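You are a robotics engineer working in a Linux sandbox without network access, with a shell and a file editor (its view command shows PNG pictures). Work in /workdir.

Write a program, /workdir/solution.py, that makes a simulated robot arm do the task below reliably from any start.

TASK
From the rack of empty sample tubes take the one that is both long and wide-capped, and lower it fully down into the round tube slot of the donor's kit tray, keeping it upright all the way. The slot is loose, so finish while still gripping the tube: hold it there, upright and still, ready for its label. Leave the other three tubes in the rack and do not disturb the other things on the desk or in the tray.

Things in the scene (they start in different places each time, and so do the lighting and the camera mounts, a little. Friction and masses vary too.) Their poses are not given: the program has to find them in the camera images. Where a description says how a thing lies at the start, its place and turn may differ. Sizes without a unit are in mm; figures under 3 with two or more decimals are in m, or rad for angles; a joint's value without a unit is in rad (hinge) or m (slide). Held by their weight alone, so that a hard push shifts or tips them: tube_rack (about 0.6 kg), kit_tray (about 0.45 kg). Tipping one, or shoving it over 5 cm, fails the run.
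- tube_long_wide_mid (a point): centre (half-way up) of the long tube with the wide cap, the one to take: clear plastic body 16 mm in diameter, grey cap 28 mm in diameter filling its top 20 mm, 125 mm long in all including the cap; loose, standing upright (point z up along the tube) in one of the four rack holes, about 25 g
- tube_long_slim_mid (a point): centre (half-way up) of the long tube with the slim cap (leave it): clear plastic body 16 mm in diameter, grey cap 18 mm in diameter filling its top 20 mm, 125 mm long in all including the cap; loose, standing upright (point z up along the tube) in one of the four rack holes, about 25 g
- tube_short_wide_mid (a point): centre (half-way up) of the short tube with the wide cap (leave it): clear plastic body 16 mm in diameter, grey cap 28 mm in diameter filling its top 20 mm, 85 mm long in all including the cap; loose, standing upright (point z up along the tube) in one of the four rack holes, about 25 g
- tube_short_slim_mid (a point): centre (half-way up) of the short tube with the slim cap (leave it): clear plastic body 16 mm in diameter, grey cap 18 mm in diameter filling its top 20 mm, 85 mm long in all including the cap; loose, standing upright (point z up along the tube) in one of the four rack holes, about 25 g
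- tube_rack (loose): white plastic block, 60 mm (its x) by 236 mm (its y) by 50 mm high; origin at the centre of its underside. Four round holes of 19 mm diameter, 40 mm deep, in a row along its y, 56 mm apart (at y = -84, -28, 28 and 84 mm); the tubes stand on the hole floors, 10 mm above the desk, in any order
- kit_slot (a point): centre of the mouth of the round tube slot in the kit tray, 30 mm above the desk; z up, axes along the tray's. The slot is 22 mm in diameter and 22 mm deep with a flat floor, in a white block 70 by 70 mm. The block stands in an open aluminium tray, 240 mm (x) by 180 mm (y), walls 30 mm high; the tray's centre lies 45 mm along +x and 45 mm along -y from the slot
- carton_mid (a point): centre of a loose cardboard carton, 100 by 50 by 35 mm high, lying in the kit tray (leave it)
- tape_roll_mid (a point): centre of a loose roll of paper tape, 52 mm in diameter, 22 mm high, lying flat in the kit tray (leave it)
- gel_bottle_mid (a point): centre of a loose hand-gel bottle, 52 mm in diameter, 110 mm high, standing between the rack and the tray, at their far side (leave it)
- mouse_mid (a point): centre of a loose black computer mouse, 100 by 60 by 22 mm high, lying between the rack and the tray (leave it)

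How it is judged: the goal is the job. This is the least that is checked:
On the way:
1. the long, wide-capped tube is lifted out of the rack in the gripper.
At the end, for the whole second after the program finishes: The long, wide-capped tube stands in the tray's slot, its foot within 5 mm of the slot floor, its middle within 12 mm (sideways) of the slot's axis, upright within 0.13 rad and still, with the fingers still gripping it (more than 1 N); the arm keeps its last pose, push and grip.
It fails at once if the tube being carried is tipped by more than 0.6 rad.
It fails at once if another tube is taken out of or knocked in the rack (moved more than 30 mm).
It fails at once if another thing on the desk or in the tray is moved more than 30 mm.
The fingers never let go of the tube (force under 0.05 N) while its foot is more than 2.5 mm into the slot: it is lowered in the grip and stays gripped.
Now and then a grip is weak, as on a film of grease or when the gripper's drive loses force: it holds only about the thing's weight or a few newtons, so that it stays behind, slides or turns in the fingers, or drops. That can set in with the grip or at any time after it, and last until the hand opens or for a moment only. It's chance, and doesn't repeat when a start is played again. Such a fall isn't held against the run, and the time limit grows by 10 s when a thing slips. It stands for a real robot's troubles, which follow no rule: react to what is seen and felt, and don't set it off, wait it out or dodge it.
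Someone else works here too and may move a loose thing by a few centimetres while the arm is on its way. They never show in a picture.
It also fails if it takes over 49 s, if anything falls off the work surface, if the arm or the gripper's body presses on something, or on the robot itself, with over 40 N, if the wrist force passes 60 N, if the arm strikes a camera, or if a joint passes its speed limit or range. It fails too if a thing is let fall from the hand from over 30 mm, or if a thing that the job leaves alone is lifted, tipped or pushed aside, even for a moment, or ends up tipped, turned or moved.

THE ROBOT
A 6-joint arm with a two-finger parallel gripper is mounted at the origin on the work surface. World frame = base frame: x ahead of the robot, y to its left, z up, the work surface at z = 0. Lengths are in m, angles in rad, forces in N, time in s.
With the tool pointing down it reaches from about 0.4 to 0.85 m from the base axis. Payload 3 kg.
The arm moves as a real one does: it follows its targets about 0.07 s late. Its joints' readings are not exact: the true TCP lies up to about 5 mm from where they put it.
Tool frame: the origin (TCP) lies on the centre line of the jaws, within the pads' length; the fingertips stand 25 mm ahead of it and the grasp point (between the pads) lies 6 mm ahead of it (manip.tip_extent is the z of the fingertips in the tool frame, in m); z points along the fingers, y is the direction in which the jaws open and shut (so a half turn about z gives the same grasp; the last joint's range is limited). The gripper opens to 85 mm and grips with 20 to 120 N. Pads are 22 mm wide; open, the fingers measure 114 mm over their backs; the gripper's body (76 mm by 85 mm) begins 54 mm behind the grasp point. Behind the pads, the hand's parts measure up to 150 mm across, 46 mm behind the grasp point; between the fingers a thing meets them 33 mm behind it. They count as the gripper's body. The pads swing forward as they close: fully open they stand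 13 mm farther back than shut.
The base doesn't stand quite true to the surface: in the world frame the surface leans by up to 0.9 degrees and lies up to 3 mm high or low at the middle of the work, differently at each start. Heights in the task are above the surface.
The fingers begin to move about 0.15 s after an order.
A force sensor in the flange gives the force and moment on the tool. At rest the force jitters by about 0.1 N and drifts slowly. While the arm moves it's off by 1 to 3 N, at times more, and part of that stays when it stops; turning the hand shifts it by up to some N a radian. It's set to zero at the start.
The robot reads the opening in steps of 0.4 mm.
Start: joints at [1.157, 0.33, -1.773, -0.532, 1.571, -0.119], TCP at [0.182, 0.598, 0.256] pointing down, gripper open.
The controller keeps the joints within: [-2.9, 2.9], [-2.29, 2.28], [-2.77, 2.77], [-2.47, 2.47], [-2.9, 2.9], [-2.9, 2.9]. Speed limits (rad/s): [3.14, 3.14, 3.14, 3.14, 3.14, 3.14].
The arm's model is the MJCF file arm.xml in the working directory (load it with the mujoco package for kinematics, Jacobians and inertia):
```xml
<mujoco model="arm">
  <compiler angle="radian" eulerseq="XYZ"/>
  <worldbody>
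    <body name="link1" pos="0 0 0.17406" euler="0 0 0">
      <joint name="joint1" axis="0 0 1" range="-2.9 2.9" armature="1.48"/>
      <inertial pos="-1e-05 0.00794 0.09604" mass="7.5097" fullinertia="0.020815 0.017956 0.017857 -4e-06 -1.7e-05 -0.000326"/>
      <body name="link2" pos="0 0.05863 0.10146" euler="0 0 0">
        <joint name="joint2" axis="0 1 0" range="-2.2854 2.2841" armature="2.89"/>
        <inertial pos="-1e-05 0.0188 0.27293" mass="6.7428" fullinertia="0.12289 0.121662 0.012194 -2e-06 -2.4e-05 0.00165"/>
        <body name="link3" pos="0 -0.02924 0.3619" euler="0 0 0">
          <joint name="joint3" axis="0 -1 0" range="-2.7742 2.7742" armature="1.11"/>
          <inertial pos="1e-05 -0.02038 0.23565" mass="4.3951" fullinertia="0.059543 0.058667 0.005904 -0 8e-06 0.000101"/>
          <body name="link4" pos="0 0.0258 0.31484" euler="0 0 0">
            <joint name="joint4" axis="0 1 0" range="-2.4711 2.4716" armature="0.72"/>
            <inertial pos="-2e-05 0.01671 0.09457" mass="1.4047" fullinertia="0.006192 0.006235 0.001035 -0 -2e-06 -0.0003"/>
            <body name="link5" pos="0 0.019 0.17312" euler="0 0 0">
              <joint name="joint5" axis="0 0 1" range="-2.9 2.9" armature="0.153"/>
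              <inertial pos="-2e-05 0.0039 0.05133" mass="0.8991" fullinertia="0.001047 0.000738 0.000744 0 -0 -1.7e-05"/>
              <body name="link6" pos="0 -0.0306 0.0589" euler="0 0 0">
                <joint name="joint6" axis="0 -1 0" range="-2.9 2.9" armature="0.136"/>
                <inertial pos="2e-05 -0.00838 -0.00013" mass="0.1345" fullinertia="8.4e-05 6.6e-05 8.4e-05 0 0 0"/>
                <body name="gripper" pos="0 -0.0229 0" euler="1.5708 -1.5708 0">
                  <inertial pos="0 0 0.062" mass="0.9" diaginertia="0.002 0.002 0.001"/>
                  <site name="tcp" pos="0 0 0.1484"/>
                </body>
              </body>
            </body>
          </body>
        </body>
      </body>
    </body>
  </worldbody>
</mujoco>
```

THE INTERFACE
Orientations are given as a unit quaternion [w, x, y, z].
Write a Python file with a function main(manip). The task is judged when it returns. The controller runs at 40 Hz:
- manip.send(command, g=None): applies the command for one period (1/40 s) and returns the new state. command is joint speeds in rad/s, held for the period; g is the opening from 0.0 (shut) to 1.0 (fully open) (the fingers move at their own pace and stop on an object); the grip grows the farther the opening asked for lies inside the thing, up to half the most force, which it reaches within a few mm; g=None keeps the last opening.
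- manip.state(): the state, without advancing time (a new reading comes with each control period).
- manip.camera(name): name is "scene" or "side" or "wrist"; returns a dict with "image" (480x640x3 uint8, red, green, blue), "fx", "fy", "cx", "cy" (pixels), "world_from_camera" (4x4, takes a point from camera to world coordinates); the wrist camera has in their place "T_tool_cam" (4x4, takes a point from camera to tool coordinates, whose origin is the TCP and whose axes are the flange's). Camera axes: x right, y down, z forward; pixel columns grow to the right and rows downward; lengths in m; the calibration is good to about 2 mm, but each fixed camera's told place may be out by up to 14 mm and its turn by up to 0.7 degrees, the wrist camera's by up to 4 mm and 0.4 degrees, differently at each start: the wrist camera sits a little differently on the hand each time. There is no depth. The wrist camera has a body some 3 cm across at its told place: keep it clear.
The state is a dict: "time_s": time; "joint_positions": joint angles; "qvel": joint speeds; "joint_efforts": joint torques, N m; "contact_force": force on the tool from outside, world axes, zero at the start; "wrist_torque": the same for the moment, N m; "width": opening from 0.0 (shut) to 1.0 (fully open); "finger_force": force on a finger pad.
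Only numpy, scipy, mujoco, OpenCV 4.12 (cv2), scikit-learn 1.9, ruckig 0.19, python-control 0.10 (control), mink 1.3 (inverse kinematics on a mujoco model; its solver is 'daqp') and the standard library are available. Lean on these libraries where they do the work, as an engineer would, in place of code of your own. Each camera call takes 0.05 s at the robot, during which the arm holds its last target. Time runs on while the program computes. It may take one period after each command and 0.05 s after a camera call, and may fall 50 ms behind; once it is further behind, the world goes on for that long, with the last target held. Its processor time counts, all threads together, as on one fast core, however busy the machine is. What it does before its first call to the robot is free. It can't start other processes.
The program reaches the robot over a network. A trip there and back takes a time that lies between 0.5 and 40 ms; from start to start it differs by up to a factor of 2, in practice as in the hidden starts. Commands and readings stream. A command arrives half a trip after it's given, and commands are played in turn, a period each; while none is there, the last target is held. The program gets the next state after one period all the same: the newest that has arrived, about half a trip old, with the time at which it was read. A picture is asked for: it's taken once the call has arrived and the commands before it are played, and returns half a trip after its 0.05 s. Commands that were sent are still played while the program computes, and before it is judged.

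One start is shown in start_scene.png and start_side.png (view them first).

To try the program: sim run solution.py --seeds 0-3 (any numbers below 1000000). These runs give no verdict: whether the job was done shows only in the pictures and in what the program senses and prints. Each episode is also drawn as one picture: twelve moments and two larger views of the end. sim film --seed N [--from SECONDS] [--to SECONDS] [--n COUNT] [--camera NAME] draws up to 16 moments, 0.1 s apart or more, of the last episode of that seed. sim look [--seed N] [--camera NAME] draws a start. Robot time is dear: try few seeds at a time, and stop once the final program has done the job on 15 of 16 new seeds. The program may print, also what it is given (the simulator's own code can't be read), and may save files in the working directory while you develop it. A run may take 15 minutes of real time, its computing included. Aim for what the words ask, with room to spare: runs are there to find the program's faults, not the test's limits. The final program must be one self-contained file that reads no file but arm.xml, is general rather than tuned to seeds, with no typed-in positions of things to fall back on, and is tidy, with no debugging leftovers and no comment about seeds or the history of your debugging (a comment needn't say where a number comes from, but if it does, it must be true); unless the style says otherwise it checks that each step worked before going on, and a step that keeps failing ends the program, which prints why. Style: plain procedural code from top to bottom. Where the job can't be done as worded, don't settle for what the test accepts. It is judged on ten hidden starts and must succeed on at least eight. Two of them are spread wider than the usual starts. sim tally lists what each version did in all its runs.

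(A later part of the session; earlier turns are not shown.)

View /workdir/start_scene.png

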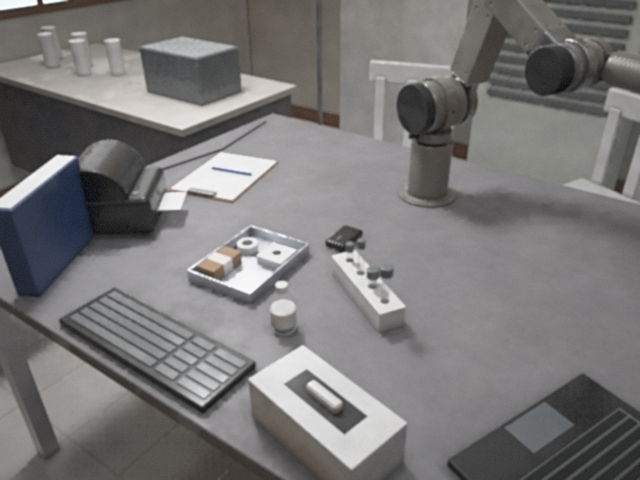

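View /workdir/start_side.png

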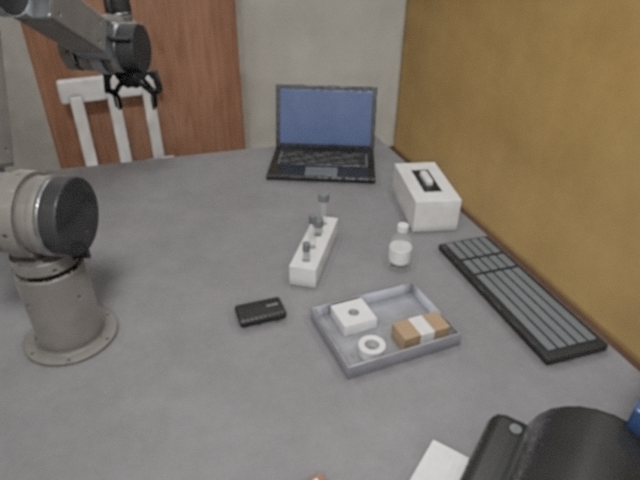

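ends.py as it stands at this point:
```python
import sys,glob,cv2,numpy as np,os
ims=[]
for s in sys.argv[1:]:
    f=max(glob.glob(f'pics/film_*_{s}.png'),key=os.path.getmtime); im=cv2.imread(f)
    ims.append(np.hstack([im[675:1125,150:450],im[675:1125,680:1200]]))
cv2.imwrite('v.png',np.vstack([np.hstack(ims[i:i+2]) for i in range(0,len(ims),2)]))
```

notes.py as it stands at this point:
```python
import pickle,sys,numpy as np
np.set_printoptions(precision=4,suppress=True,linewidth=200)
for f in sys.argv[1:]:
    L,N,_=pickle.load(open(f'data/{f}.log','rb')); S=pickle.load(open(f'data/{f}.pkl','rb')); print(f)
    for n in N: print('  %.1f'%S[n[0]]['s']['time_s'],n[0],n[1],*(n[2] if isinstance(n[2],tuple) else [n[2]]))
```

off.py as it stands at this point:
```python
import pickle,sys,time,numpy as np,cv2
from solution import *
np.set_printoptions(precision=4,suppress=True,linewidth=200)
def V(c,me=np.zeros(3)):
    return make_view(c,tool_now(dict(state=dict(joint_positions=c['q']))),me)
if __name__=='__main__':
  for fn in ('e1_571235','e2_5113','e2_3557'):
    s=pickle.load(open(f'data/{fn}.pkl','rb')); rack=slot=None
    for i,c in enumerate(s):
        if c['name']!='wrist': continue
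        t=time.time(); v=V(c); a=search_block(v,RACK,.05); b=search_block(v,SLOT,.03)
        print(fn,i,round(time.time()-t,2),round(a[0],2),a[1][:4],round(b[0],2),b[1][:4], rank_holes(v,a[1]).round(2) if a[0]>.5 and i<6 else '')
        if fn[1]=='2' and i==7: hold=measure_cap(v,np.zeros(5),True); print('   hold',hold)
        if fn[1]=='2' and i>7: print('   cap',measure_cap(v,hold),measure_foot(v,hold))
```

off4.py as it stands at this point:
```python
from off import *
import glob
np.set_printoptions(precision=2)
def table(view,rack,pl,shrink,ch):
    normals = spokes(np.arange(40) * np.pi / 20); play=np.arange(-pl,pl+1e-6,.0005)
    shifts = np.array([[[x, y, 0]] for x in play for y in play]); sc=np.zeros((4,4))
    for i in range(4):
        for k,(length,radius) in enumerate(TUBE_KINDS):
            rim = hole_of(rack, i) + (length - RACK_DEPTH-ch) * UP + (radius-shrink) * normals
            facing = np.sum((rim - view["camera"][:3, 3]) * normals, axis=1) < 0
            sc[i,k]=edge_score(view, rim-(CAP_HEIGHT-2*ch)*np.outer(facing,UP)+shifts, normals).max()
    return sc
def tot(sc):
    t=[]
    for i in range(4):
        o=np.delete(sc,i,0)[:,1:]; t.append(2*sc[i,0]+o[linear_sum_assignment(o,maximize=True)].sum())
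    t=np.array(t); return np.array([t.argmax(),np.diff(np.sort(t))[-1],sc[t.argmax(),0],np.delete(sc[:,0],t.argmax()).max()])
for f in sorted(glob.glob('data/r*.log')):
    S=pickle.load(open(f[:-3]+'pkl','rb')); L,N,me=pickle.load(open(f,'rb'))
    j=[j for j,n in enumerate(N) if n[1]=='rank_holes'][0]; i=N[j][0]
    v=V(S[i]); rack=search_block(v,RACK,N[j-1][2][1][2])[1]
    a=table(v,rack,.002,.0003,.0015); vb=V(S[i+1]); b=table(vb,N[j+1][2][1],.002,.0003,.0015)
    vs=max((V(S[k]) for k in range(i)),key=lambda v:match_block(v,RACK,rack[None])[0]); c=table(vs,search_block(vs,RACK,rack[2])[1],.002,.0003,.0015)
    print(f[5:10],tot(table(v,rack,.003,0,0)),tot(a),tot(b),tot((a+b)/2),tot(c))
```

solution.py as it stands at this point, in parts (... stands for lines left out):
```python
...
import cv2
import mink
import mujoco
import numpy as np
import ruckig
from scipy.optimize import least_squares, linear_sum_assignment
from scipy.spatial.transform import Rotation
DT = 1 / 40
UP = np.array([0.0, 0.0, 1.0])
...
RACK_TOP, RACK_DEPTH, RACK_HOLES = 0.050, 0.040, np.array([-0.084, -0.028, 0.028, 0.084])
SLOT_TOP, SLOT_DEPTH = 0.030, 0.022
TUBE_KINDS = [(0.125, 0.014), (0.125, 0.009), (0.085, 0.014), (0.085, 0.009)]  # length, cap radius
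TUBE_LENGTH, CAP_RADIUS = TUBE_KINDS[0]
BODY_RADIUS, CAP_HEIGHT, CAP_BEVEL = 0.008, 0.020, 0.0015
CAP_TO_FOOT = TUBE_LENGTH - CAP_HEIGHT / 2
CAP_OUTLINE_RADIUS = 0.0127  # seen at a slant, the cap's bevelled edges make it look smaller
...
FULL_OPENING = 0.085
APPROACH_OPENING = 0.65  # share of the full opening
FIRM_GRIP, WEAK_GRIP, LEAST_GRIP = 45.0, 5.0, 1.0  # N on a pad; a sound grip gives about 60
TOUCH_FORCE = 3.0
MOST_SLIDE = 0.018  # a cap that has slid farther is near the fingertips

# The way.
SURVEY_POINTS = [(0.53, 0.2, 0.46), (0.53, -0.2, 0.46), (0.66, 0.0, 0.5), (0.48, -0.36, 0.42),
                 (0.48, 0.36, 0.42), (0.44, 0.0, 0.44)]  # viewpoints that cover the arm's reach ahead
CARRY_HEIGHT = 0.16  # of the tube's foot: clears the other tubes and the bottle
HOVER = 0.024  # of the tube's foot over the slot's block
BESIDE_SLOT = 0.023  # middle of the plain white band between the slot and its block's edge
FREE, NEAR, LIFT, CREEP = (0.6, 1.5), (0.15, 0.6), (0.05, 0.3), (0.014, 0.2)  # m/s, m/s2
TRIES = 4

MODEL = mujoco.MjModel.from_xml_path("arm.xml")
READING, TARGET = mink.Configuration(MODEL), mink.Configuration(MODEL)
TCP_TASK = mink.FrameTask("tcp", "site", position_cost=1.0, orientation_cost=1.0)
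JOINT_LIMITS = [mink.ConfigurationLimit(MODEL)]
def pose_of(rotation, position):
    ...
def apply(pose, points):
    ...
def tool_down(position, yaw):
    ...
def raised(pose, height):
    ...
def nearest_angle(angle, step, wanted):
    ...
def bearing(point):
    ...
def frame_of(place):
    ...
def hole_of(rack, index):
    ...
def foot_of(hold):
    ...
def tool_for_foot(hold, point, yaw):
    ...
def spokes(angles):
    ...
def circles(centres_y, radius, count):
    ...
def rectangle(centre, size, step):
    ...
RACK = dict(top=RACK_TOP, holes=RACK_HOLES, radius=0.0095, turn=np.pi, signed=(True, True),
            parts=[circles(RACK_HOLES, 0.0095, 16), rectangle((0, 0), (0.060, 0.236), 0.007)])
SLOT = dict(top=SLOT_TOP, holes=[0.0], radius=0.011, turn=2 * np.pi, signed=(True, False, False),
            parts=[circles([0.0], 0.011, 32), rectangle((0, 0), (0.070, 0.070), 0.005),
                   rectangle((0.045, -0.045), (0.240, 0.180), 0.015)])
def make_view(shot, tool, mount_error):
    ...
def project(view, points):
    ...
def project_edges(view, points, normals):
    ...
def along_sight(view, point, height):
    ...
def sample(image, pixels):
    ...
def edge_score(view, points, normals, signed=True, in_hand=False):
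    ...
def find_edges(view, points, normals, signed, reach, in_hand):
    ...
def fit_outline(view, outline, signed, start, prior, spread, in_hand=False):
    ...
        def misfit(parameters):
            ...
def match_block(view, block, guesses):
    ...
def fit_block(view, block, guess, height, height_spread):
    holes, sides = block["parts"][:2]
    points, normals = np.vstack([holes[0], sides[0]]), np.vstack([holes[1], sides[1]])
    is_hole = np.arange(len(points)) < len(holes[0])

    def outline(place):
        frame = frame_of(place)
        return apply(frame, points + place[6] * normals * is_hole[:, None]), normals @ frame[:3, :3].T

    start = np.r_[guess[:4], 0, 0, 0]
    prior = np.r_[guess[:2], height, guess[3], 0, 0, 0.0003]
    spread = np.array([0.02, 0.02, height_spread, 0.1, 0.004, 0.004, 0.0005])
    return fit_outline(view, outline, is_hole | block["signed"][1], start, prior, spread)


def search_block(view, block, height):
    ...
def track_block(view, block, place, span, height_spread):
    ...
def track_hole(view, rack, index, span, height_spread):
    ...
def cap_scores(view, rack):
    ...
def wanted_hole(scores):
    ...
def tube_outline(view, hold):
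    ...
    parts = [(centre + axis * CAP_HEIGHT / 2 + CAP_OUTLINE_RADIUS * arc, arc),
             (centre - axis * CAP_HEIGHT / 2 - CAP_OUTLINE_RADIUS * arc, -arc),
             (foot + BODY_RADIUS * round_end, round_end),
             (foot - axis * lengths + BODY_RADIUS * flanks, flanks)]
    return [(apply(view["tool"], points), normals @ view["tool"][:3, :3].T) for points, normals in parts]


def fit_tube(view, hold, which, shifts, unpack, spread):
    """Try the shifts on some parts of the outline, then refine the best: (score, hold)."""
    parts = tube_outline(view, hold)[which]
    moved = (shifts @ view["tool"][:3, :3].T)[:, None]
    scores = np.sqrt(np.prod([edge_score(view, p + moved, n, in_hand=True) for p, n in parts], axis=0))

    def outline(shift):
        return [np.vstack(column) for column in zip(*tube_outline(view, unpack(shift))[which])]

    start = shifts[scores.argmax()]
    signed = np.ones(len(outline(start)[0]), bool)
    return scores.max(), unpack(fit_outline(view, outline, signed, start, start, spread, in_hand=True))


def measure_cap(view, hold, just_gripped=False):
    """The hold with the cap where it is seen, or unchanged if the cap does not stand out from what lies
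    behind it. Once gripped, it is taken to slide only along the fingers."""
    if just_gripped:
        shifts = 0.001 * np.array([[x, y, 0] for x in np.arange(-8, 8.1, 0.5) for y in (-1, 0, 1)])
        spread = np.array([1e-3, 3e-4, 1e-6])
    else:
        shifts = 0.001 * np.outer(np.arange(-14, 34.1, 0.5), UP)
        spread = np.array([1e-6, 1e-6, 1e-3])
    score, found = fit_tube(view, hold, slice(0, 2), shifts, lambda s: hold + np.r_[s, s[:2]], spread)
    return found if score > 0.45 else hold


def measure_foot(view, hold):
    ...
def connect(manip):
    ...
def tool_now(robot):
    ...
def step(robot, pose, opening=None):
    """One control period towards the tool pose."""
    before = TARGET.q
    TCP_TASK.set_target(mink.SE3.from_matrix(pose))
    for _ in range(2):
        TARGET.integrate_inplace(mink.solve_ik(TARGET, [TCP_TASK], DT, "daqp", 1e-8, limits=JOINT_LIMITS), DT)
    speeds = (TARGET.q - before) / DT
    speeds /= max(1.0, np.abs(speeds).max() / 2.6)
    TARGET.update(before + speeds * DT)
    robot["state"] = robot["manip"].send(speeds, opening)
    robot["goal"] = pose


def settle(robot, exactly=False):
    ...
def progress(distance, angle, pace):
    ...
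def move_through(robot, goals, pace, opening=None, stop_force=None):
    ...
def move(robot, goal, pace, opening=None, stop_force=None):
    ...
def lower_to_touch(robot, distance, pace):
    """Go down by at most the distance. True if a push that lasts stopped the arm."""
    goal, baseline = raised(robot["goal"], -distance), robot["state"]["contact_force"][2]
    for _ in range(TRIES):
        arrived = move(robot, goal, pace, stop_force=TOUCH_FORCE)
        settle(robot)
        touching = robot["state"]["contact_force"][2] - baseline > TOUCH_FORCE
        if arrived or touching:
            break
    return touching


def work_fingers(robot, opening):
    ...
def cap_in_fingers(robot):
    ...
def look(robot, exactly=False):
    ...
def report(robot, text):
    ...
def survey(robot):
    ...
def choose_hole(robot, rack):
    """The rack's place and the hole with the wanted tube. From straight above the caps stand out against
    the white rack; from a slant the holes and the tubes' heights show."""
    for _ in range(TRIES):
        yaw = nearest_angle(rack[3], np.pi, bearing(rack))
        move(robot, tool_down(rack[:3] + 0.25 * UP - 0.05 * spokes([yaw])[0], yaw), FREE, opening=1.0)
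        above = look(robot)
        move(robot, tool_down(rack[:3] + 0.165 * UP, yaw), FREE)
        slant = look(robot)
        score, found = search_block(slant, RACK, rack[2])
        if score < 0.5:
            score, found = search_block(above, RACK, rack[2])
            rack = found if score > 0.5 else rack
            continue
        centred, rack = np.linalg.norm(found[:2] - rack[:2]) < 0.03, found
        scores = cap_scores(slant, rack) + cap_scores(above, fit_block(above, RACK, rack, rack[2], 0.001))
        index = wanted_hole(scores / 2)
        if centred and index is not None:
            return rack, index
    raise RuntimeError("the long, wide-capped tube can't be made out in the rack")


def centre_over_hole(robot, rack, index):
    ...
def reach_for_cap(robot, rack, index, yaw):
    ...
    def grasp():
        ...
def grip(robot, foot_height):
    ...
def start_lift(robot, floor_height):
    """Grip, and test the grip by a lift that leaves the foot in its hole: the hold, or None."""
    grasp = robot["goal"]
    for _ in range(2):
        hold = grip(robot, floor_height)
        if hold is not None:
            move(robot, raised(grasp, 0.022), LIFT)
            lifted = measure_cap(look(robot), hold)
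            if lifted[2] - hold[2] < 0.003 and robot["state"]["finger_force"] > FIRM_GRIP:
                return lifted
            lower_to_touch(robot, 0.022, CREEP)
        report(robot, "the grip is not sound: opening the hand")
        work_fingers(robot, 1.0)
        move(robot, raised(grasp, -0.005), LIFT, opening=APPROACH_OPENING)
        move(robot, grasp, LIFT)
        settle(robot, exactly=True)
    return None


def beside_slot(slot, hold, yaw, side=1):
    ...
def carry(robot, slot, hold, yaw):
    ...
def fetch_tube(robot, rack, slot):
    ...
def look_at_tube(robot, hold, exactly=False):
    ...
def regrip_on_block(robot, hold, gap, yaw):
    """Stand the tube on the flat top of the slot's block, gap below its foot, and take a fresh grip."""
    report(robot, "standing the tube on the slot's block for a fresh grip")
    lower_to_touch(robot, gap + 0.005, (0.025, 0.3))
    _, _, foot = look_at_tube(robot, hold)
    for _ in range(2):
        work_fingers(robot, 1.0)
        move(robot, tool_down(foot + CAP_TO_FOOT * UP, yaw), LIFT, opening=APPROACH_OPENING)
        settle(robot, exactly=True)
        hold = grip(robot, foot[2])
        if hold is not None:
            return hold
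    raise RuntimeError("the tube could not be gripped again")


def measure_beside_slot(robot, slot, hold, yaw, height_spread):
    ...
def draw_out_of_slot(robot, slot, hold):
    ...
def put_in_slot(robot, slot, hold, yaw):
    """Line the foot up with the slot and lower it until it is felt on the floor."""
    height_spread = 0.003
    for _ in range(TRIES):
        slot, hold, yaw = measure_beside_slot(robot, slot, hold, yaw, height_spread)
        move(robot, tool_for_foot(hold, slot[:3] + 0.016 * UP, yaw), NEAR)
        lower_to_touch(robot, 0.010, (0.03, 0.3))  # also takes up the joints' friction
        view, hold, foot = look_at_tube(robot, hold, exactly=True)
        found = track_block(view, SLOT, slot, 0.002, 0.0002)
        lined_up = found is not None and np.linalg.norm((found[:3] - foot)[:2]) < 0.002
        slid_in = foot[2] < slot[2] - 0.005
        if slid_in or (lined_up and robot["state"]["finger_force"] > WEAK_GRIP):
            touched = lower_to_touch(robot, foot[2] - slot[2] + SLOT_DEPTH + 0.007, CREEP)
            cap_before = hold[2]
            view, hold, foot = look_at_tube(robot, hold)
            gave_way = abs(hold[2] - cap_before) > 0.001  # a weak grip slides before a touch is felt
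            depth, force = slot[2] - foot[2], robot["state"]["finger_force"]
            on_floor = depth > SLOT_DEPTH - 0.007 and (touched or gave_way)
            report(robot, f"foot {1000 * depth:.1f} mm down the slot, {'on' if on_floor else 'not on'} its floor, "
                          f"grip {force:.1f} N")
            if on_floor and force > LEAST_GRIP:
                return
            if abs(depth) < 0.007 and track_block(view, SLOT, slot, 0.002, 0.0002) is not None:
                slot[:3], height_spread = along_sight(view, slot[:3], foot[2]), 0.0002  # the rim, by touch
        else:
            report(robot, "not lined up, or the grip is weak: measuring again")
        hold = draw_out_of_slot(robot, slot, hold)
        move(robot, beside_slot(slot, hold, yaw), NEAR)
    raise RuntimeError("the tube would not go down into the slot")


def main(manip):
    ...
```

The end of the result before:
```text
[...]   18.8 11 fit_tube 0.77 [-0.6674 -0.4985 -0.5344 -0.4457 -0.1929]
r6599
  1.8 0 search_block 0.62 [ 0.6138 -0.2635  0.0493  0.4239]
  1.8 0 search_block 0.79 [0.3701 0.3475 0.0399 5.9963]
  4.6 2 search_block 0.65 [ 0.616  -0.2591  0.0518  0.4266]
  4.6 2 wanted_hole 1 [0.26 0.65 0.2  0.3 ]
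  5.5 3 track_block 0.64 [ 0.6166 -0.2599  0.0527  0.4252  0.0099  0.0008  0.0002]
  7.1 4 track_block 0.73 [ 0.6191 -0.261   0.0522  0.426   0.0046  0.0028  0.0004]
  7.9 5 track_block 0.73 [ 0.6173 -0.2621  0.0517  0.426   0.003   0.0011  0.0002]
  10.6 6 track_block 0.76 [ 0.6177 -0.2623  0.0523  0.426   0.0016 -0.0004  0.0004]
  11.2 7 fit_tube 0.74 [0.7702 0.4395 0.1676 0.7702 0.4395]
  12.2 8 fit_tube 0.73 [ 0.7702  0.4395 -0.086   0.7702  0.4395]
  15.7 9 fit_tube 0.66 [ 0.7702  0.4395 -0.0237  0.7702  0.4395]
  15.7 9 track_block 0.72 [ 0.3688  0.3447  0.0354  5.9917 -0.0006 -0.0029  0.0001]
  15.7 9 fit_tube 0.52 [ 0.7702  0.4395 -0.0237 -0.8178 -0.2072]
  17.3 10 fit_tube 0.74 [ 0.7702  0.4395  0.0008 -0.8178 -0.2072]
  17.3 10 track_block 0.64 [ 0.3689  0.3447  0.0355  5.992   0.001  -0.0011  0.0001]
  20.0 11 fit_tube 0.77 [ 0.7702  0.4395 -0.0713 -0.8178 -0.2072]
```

```bash
cd /workdir; python - <<'E'
s=open('solution.py').read()
def rep(a,b):
    global s
    assert s.count(a)==1,a
    s=s.replace(a,b)
rep('''    grasp = robot["goal"]
    for _ in range(2):''','''    grasp = robot["goal"]
    for _ in range(TRIES):''')
rep('''            lower_to_touch(robot, 0.022, CREEP)
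        report(robot, "the grip is not sound: opening the hand")
        work_fingers(robot, 1.0)
''','''            report(robot, f"the tube has slid {1000 * (lifted[2] - hold[2]):.0f} mm in the fingers")
            lower_to_touch(robot, 0.022, SET_DOWN)
        report(robot, f"the grip is not sound ({robot['state']['finger_force']:.1f} N): opening the hand")
        had_cap = cap_in_fingers(robot)
        work_fingers(robot, 1.0)
        if not had_cap:
            break
''')
rep("gap + 0.005, (0.025, 0.3))","gap + 0.005, SET_DOWN)")
rep("0.010, (0.03, 0.3))","0.010, SET_DOWN)")
rep('''    for _ in range(2):
        work_fingers''','''    for _ in range(TRIES):
        work_fingers''')
rep("FREE, NEAR, LIFT, CREEP = (0.6, 1.5), (0.15, 0.6), (0.05, 0.3), (0.014, 0.2)  # m/s, m/s2",
    "FREE, NEAR, LIFT = (0.6, 1.5), (0.15, 0.6), (0.05, 0.3)  # paces: m/s, m/s2\nSET_DOWN, CREEP = (0.025, 0.3), (0.014, 0.2)")
open('solution.py','w').write(s)
E
sim run solution.py --seeds 2000-2005 | grep -v drawn; python ends.py 2000 2001 2002 2003 2004 2005
```

View /workdir/v.png

```text
seed 2000: ran (20.31 s, 0.38 s of it while the program computed)
  peaks (forces smoothed over 0.04 s; joint_speed as a share of its limit): {'wrist_N': 8.31, 'joint_speed': 0.63}
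  printed:
     12.0 s  lifting the tube from hole 2
     19.0 s  foot 21.0 mm down the slot, on its floor, grip 59.7 N
     19.0 s  done: holding the tube upright in the slot
seed 2001: ran (22.48 s, 0.57 s of it while the program computed)
  peaks (forces smoothed over 0.04 s; joint_speed as a share of its limit): {'wrist_N': 5.3, 'joint_speed': 0.63}
  printed:
     13.5 s  lifting the tube from hole 4
     21.2 s  foot 20.6 mm down the slot, on its floor, grip 59.4 N
     21.2 s  done: holding the tube upright in the slot
seed 2002: ran (23.0 s, 0.57 s of it while the program computed)
  peaks (forces smoothed over 0.04 s; joint_speed as a share of its limit): {'wrist_N': 6.6, 'joint_speed': 0.63}
  printed:
     13.4 s  lifting the tube from hole 4
     21.7 s  foot 22.0 mm down the slot, on its floor, grip 59.5 N
     21.7 s  done: holding the tube upright in the slot
seed 2003: ran (26.24 s, 0.38 s of it while the program computed)
  peaks (forces smoothed over 0.04 s; joint_speed as a share of its limit): {'wrist_N': 8.24, 'joint_speed': 0.63}
  printed:
     12.4 s  the tube has slid -0 mm in the fingers
     13.6 s  the grip is not sound (14.3 N): opening the hand
     17.6 s  lifting the tube from hole 4
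     24.9 s  foot 23.3 mm down the slot, on its floor, grip 59.5 N
     24.9 s  done: holding the tube upright in the slot
seed 2004: ran (20.67 s, 0.46 s of it while the program computed)
  peaks (forces smoothed over 0.04 s; joint_speed as a share of its limit): {'wrist_N': 8.24, 'joint_speed': 0.63}
  printed:
     12.2 s  lifting the tube from hole 4
     19.4 s  foot 21.0 mm down the slot, on its floor, grip 59.5 N
     19.4 s  done: holding the tube upright in the slot
seed 2005: ran (20.92 s, 0.47 s of it while the program computed)
  peaks (forces smoothed over 0.04 s; joint_speed as a share of its limit): {'wrist_N': 6.86, 'joint_speed': 0.63}
  printed:
     11.8 s  lifting the tube from hole 3
     19.6 s  foot 27.9 mm down the slot, on its floor, grip 59.5 N
     19.6 s  done: holding the tube upright in the slot
6 run
```

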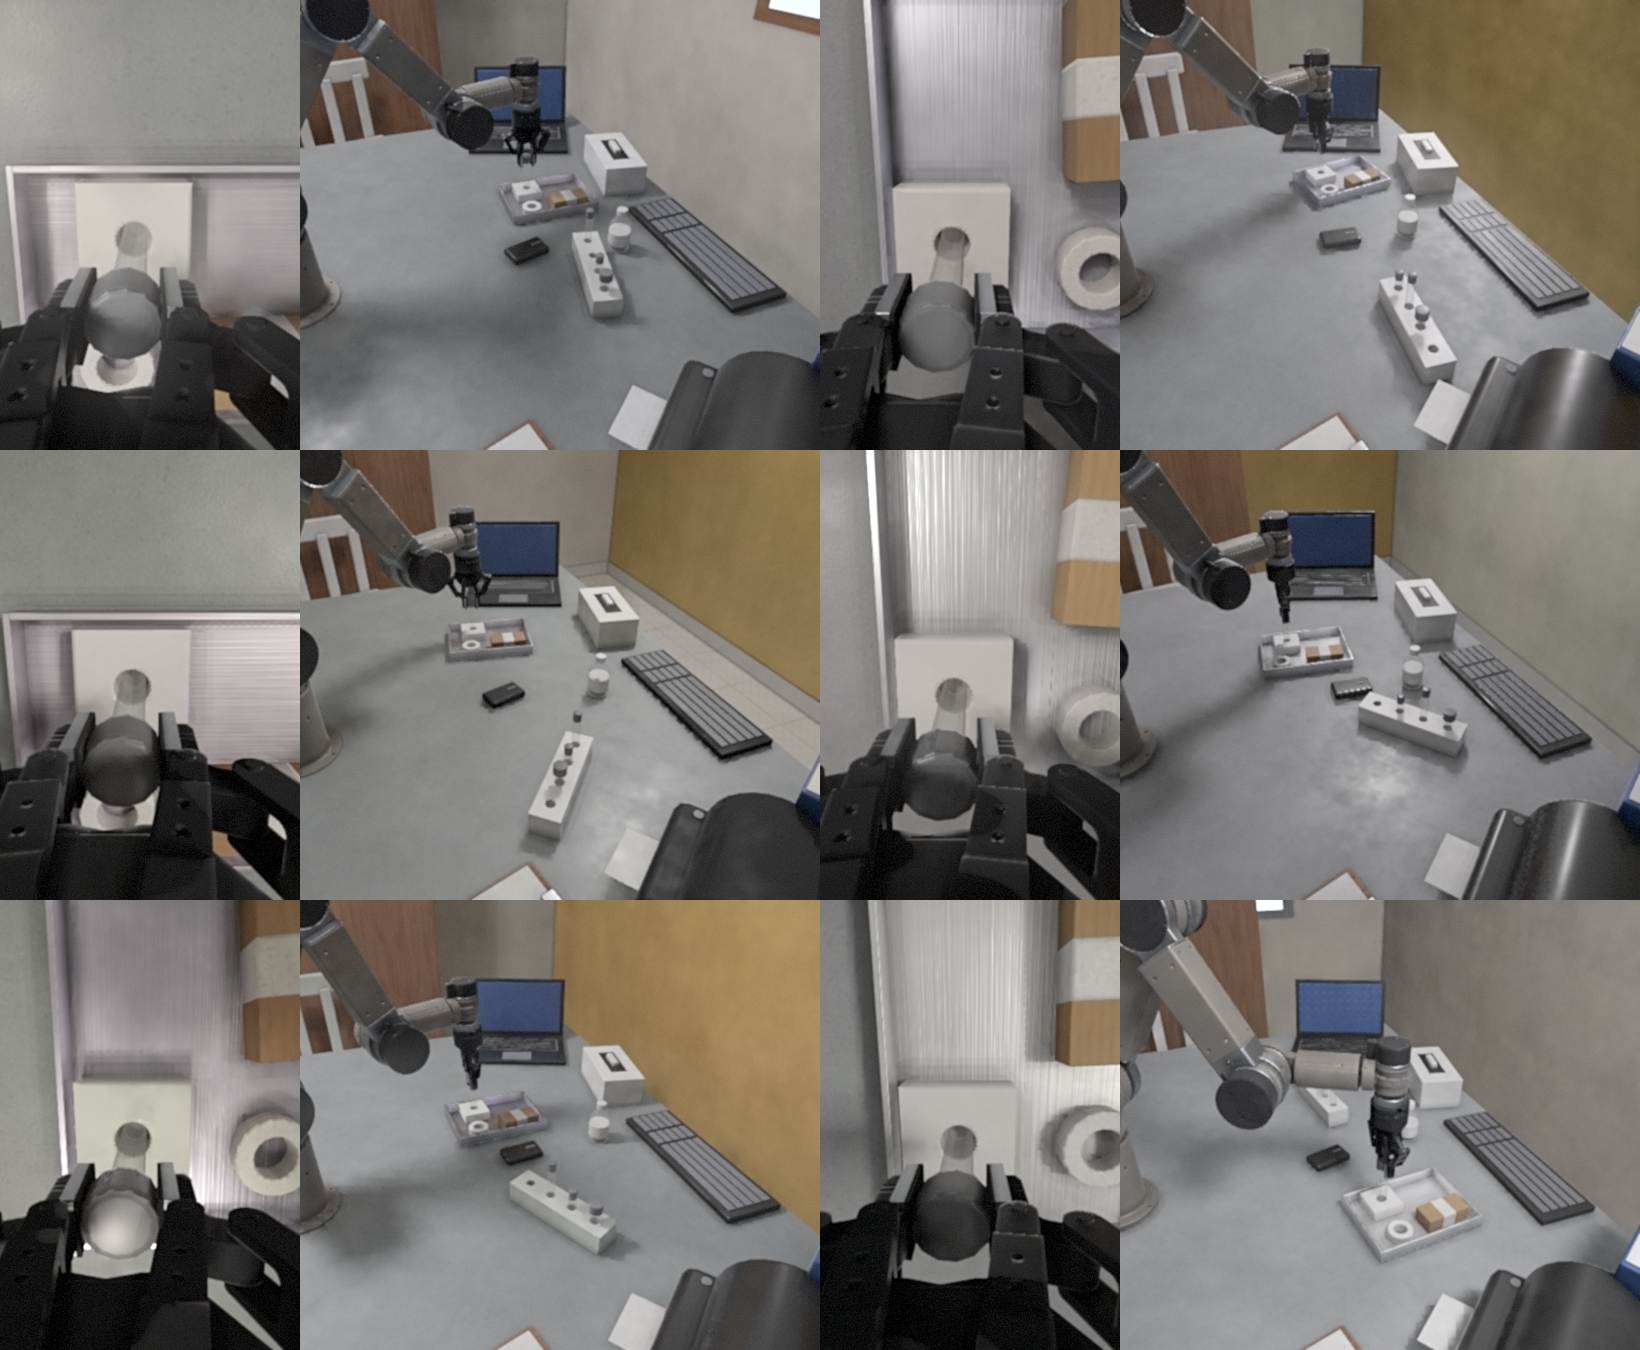

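```bash
cd /workdir; cat solution.py wrap.py > dev.py; sim run dev.py --seeds 2005 | tee o1; R=$(grep -o 'r[0-9]\{4\}' o1); python notes.py $R; cat > off5.py <<'E'
from off import *
import glob
row=[]
f=sys.argv[1]
S=pickle.load(open(f'data/{f}.pkl','rb')); L,N,me=pickle.load(open(f'data/{f}.log','rb'))
for k,_,r in [n for n in N if n[1]=='track_block'][-3:]:
    v=V(S[k],me); im=cv2.resize(S[k]['image'][140:320,230:430,::-1],None,fx=3,fy=3,interpolation=cv2.INTER_CUBIC)
    for p,n in SLOT['parts']:
        for u in (project(v,apply(frame_of(r[1]),p))-[230,140]+.5)*3: cv2.circle(im,tuple(int(a) for a in u),1,(0,0,255),-1)
    row.append(im)
cv2.imwrite('v.png',np.hstack(row))
E
python off5.py $R
```

View /workdir/v.png

```text
seed 2005: ran (20.83 s, 0.33 s of it while the program computed)
  peaks (forces smoothed over 0.04 s; joint_speed as a share of its limit): {'wrist_N': 7.25, 'joint_speed': 0.63}
  printed:
     11.8 s  lifting the tube from hole 3
     19.5 s  foot 28.1 mm down the slot, on its floor, grip 59.5 N
     19.5 s  done: holding the tube upright in the slot
    data/r6979 mount [-1.1847 -2.2353  0.    ]
seed 2005 drawn, picture: /workdir/pics/film_37_2005.png
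1 run
r6979
  1.8 0 search_block 0.7 [0.544  0.2676 0.0494 0.1289]
  1.8 0 search_block 0.75 [ 0.5382 -0.1929  0.0304  0.0959]
  4.2 2 search_block 0.65 [0.5442 0.2684 0.0504 0.1291]
  4.2 2 wanted_hole 2 [0.16 0.28 0.75 0.23]
  5.1 3 track_block 0.64 [ 0.5438  0.2686  0.0507  0.131   0.0069 -0.0018  0.0003]
  6.7 4 track_block 0.7 [0.5443 0.272  0.0499 0.1306 0.0058 0.0002 0.0002]
  7.5 5 track_block 0.72 [0.5421 0.2706 0.0501 0.1305 0.0058 0.0003 0.0001]
  10.1 6 track_block 0.75 [ 0.5424  0.2703  0.0506  0.1302  0.0048 -0.      0.0003]
  10.8 7 fit_tube 0.63 [-0.6679 -1.2553  0.19   -0.6679 -1.2553]
  11.8 8 fit_tube 0.76 [-0.6679 -1.2553  0.0296 -0.6679 -1.2553]
  14.8 9 fit_tube 0.79 [-0.6679 -1.2553 -0.1638 -0.6679 -1.2553]
  14.8 9 track_block 0.63 [ 0.5424 -0.1896  0.0318  0.1085 -0.0001  0.0006  0.0002]
  14.8 9 fit_tube 0.7 [-0.6679 -1.2553 -0.1638 -0.4164  0.3201]
  16.5 10 fit_tube 0.81 [-0.6678 -1.2553 -0.2066 -0.4164  0.3201]
  16.5 10 track_block 0.55 [ 0.5413 -0.1895  0.0317  0.146  -0.0005 -0.0006 -0.0001]
  19.5 11 fit_tube 0.82 [-0.6678 -1.2552 -0.2656 -0.4164  0.3201]
```

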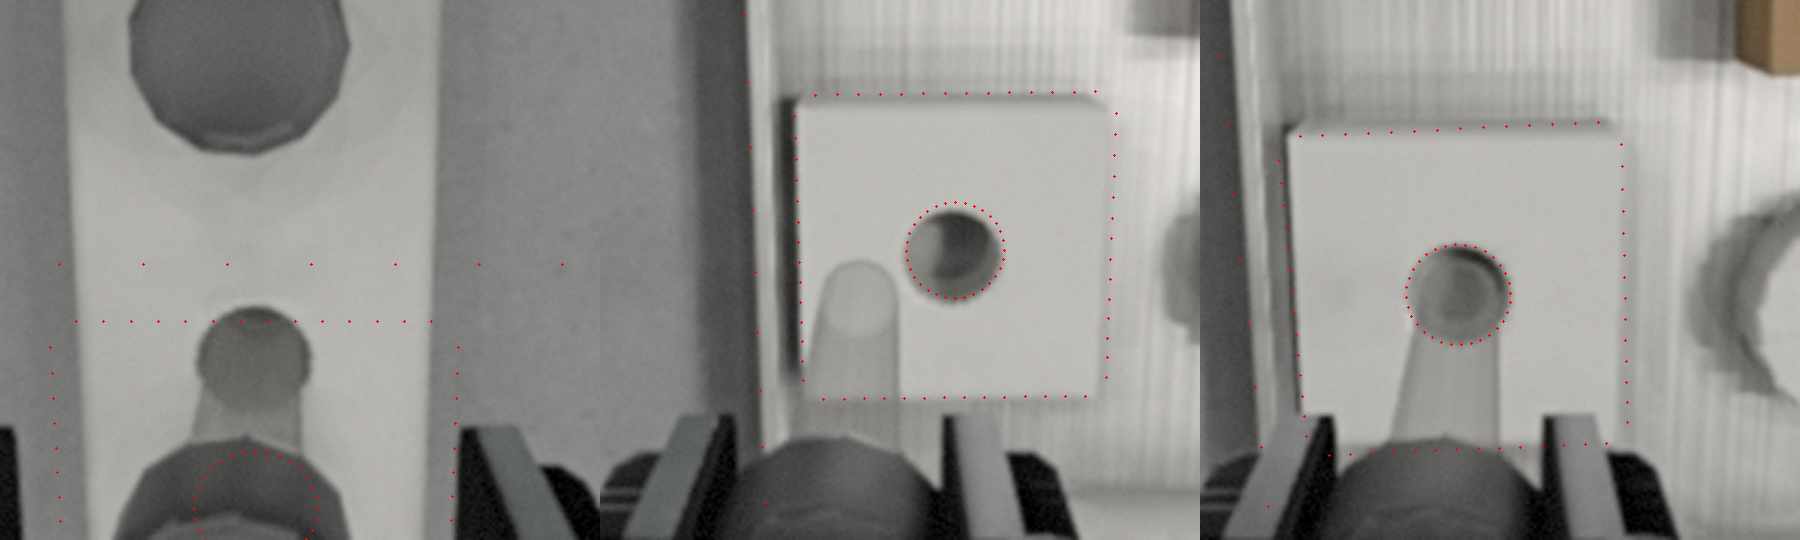

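```bash
cd /workdir; cp solution.py old.py; python - <<'E'
s=open('solution.py').read()
def rep(a,b):
    global s
    assert s.count(a)==1,a
    s=s.replace(a,b)
rep('''    holes, sides = block["parts"][:2]
''','''    holes, sides = block["parts"][:2]
    start = np.r_[guess[:4], 0, 0, 0]
    if not block["signed"][1]:  # a wall's foot would pass for its top edge: use the sides whose walls are hidden
        eye = apply(np.linalg.inv(frame_of(start)), view["camera"][:3, 3])
        hidden = np.sum((eye - sides[0]) * sides[1], axis=1) > -0.005
        sides = sides[0][hidden], sides[1][hidden]
''')
rep('''    start = np.r_[guess[:4], 0, 0, 0]
    prior''','''    prior''')
rep("foot[2] - slot[2] + SLOT_DEPTH + 0.007, CREEP","foot[2] - slot[2] + SLOT_DEPTH + 0.009, CREEP")
rep('''            report(robot, f"the tube has slid {1000 * (lifted[2] - hold[2]):.0f} mm in the fingers")
''','')
open('solution.py','w').write(s)
E
cat > off6.py <<'E'
from off import *
import glob,old
np.set_printoptions(precision=1)
for f in sorted(glob.glob('data/r*.log')):
    S=pickle.load(open(f[:-3]+'pkl','rb')); L,N,me=pickle.load(open(f,'rb'))
    h=[n for n in N if n[1]=='fit_tube'][-1][2][1]/1e3; vend=V(S[-1],me); foot=apply(vend['tool'],foot_of(h)); z=foot[2]+.022
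    T=[n for n in N if n[1]=='track_block' and n[2]]; k,p=T[-2][0],T[-2][2][1].copy(); k2=T[-1][0]
    v=V(S[k],me); v2=V(S[k2],me); out=[]
    truth=fit_block(v,SLOT,p,z,1e-5)
    for dz in (-.005,.005):
      for tb in (old.track_block,track_block):
        q=p.copy(); q[2]=z+dz; r=tb(v,SLOT,q,.009,.003); r2=tb(v2,SLOT,r,.002,.0002) if r is not None else None
        out.append(None if r2 is None else (np.round((r[:3]-truth[:3])*1e3,1),round(float(match_block(v,SLOT,r[None])[0]),2),round(float(match_block(v2,SLOT,r2[None])[0]),2),round(float(np.linalg.norm(r2[:2]-r[:2]))*1e3,1)))
    print(f[5:10],*[' '.join(map(str,o))+' |' if o else 'None |' for o in out])
E
python off6.py
```

```text
r0020 [-0.2 -0.1 -0.7] 0.74 0.73 0.1 | [-0.1 -0.1 -0.4] 0.73 0.72 0.2 | [-0.2 -0.1 -0.5] 0.73 0.73 0.1 | [-0.  -0.  -0.1] 0.72 0.71 0.2 |
r1128 [-0.8 -0.2 -2.2] 0.67 0.7 0.4 | [-0.2 -0.1 -0.7] 0.71 0.72 0.3 | [-0.4 -0.1 -1.1] 0.7 0.72 0.3 | [-0.1 -0.  -0.4] 0.71 0.72 0.3 |
r1270 [ 0.1 -0.   0.2] 0.77 0.75 0.3 | [ 0.1 -0.   0.2] 0.77 0.75 0.3 | [ 0.1 -0.   0.4] 0.77 0.75 0.2 | [ 0.2 -0.   0.5] 0.77 0.75 0.2 |
r1330 [-0.1  0.1  0.1] 0.74 0.72 0.5 | [0.5 0.  1.5] 0.74 0.73 0.4 | [0.1 0.1 0.6] 0.74 0.73 0.4 | [0.7 0.  2. ] 0.73 0.73 0.4 |
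r2406 [-0.4 -0.  -1.1] 0.75 0.71 0.4 | [-0.3 -0.  -1. ] 0.75 0.71 0.3 | [-0.3  0.  -0.9] 0.74 0.7 0.4 | [-0.2 -0.  -0.8] 0.73 0.7 0.3 |
r3226 [-0.1  0.1 -0.6] 0.72 0.66 0.2 | [-0.2  0.6 -2.3] 0.69 0.63 0.3 | [ 0.  -0.  -0.1] 0.72 0.65 0.2 | [-0.1  0.2 -0.6] 0.73 0.65 0.2 |
r4149 [-0.2 -0.1 -0.5] 0.75 0.71 0.3 | [-0.2 -0.1 -0.6] 0.75 0.71 0.2 | [-0.1 -0.  -0.5] 0.75 0.71 0.2 | [-0.1 -0.  -0.4] 0.75 0.71 0.1 |
r5252 [0.2 0.  0.9] 0.77 0.77 0.1 | [0.2 0.  0.9] 0.77 0.77 0.1 | [0.3 0.  1.2] 0.77 0.76 0.0 | [0.3 0.1 1.2] 0.77 0.76 0.1 |
r5458 [-0.1 -0.  -0.5] 0.68 0.71 0.3 | [-0.2 -0.  -0.6] 0.67 0.71 0.2 | [-0.1 -0.  -0.4] 0.67 0.69 0.3 | [-0.1 -0.  -0.4] 0.66 0.7 0.2 |
r6231 [0.  0.  0.2] 0.75 0.73 0.3 | [0.2 0.1 0.7] 0.75 0.74 0.1 | [0.1 0.  0.4] 0.75 0.74 0.2 | [0.3 0.1 0.9] 0.75 0.73 0.1 |
r6599 [0.3 0.  0.8] 0.72 0.66 0.1 | [0.3 0.  1. ] 0.73 0.65 0.1 | [0.4 0.  1.2] 0.72 0.64 0.1 | [0.4 0.  1.2] 0.72 0.64 0.1 |
r6923 [ 0.2 -0.5  1.4] 0.78 0.72 0.2 | [ 0.  -0.1  0.3] 0.77 0.76 0.2 | [ 0.2 -0.6  1.9] 0.78 0.69 0.2 | [ 0.1 -0.1  0.7] 0.78 0.75 0.3 |
r6979 [-0.5 -0.1 -2.4] 0.75 0.75 0.3 | [-0.6 -0.1 -2.5] 0.75 0.75 0.3 | [ 2.9 -0.2  6. ] 0.63 0.55 1.1 | [-0.5 -0.1 -2. ] 0.76 0.75 0.3 |
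r7545 [-0.7 -0.  -1.8] 0.71 0.7 0.1 | [-0.3 -0.  -1.1] 0.7 0.69 0.2 | [-0.6 -0.  -1.5] 0.7 0.7 0.1 | [-0.3 -0.  -0.9] 0.7 0.68 0.2 |
r7777 [-0.  -0.  -0.5] 0.74 0.69 0.2 | [-0.2 -0.  -0.8] 0.74 0.69 0.2 | [ 1.2 -0.2  0.6] 0.76 0.7 1.1 | [-0.1 -0.  -0.3] 0.74 0.69 0.2 |
r9255 [-0.5 -0.1 -1.1] 0.77 0.7 0.0 | [-0.1 -0.  -0.2] 0.76 0.71 0.2 | [-0.4 -0.  -0.9] 0.77 0.7 0.1 | [ 0. -0.  0.] 0.76 0.71 0.3 |
```

```bash
cd /workdir; python - <<'E'
s=open('solution.py').read()
def rep(a,b):
    global s
    assert s.count(a)==1,a
    s=s.replace(a,b)
rep("SLOT_DEPTH + 0.009, CREEP","SLOT_DEPTH + 0.007, CREEP")
rep('''def fit_tube(view, hold, which, shifts, unpack, spread):
    """Try the shifts on some parts of the outline, then refine the best: (score, hold)."""''',
'''def fit_tube(view, hold, which, shifts, unpack, spread, second_at_least=0.0):
    """Try the shifts on two parts of the outline, then refine the best: (score, hold)."""''')
rep('''    scores = np.sqrt(np.prod([edge_score(view, p + moved, n, in_hand=True) for p, n in parts], axis=0))
''','''    first, second = (edge_score(view, points + moved, normals, in_hand=True) for points, normals in parts)
    scores = np.sqrt(first * np.maximum(second, second_at_least))
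''')
rep("lambda s: hold + np.r_[s, s[:2]], spread)","lambda s: hold + np.r_[s, s[:2]], spread,\n                            second_at_least=0.35)  # the palm may hide the cap's far arc")
open('solution.py','w').write(s)
E
cat > off7.py <<'E'
from off import *
import glob
np.set_printoptions(precision=1)
for f in sorted(glob.glob('data/r*.log')):
    S=pickle.load(open(f[:-3]+'pkl','rb')); L,N,me=pickle.load(open(f,'rb')); seen=set(); a=[];b=[]
    for k,_,r in [n for n in N if n[1]=='fit_tube']:
        if k in seen: continue
        seen.add(k); h=r[1]/1e3; g=h.copy(); g[2]=0.004
        a.append((measure_cap(V(S[k],me),g)[2]-h[2])*1e3)
        c=dict(S[k]); c['image']=c['image'].copy(); c['image'][362:]=15
        b.append((measure_cap(V(c,me),g)[2]-h[2])*1e3)
    print(f[5:10],np.array(a),np.array(b))
E
python off7.py; python -m pyflakes solution.py 2>/dev/null; awk 'length>120' solution.py
```

```text
r0020 [-0.1  0.  -0.1 -0.  -0.   0.  -0.  -0. ] [0.8 0.  0.6 1.2 0.  0.1 0.1 0.3]
r1128 [-0.1 -0.  -0.   0.   0.  -0.  -0.  -0.   0. ] [0.7 1.2 0.7 0.3 0.5 0.4 0.5 0.9 0.9]
r1270 [-0.1  0.  -0.  -0.  -0. ] [0.9 1.4 0.6 1.2 0.9]
r1330 [-0.1 -0.   0.   0.   0.   0. ] [0.7 1.5 0.9 1.  1.2 1.1]
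r2406 [-0.  0. -0. -0. -0. -0.] [0.1 0.2 0.6 0.4 0.7 0.6]
r3226 [ 0. -0.  0. -0.  0. -0.] [-0.1  0.9  0.3  0.   0.2  0.5]
r4149 [-0.1  0.  -0.1 -0.   0.   0.  -0. ] [0.3 1.1 0.5 1.2 1.2 0.7 0.4]
r5252 [-0.   0.   0.   0.  -1.3  0.   0.   0. ] [ 0.5  0.9  0.   0.  -0.   0.7  0.8  1.1]
r5458 [-0.2 -0.  -0.  -0.  -0. ] [0.5 0.6 4.6 0.8 0.7]
r6231 [-0.1  0.   0.  -0.  -0.   0.  -0.1 -0.  -0.  -0. ] [0.3 0.9 1.1 0.1 0.3 0.7 0.6 0.7 1.1 0.9]
r6599 [-0.1 -0.  -0.   0.  -0. ] [1.2 1.5 4.  0.9 1. ]
r6923 [-0. -0.  0. -0. -0. -0.] [0.1 0.4 0.3 0.2 1.4 1.1]
r6979 [ 0. -0.  0.  0. -0.] [0.1 0.3 0.4 0.7 0.4]
r7545 [-0.1  0.   0.  -0.  -0.   0. ] [0.3 0.6 0.8 1.5 1.2 0.9]
r7777 [-0.1  0.   0.  -0.   0. ] [1.  1.9 0.9 0.8 0.6]
r9255 [ 0. -0.  0. -0.  0.  0.] [-0.2 -0.1 -0.1 -0.   0.   0. ]
```

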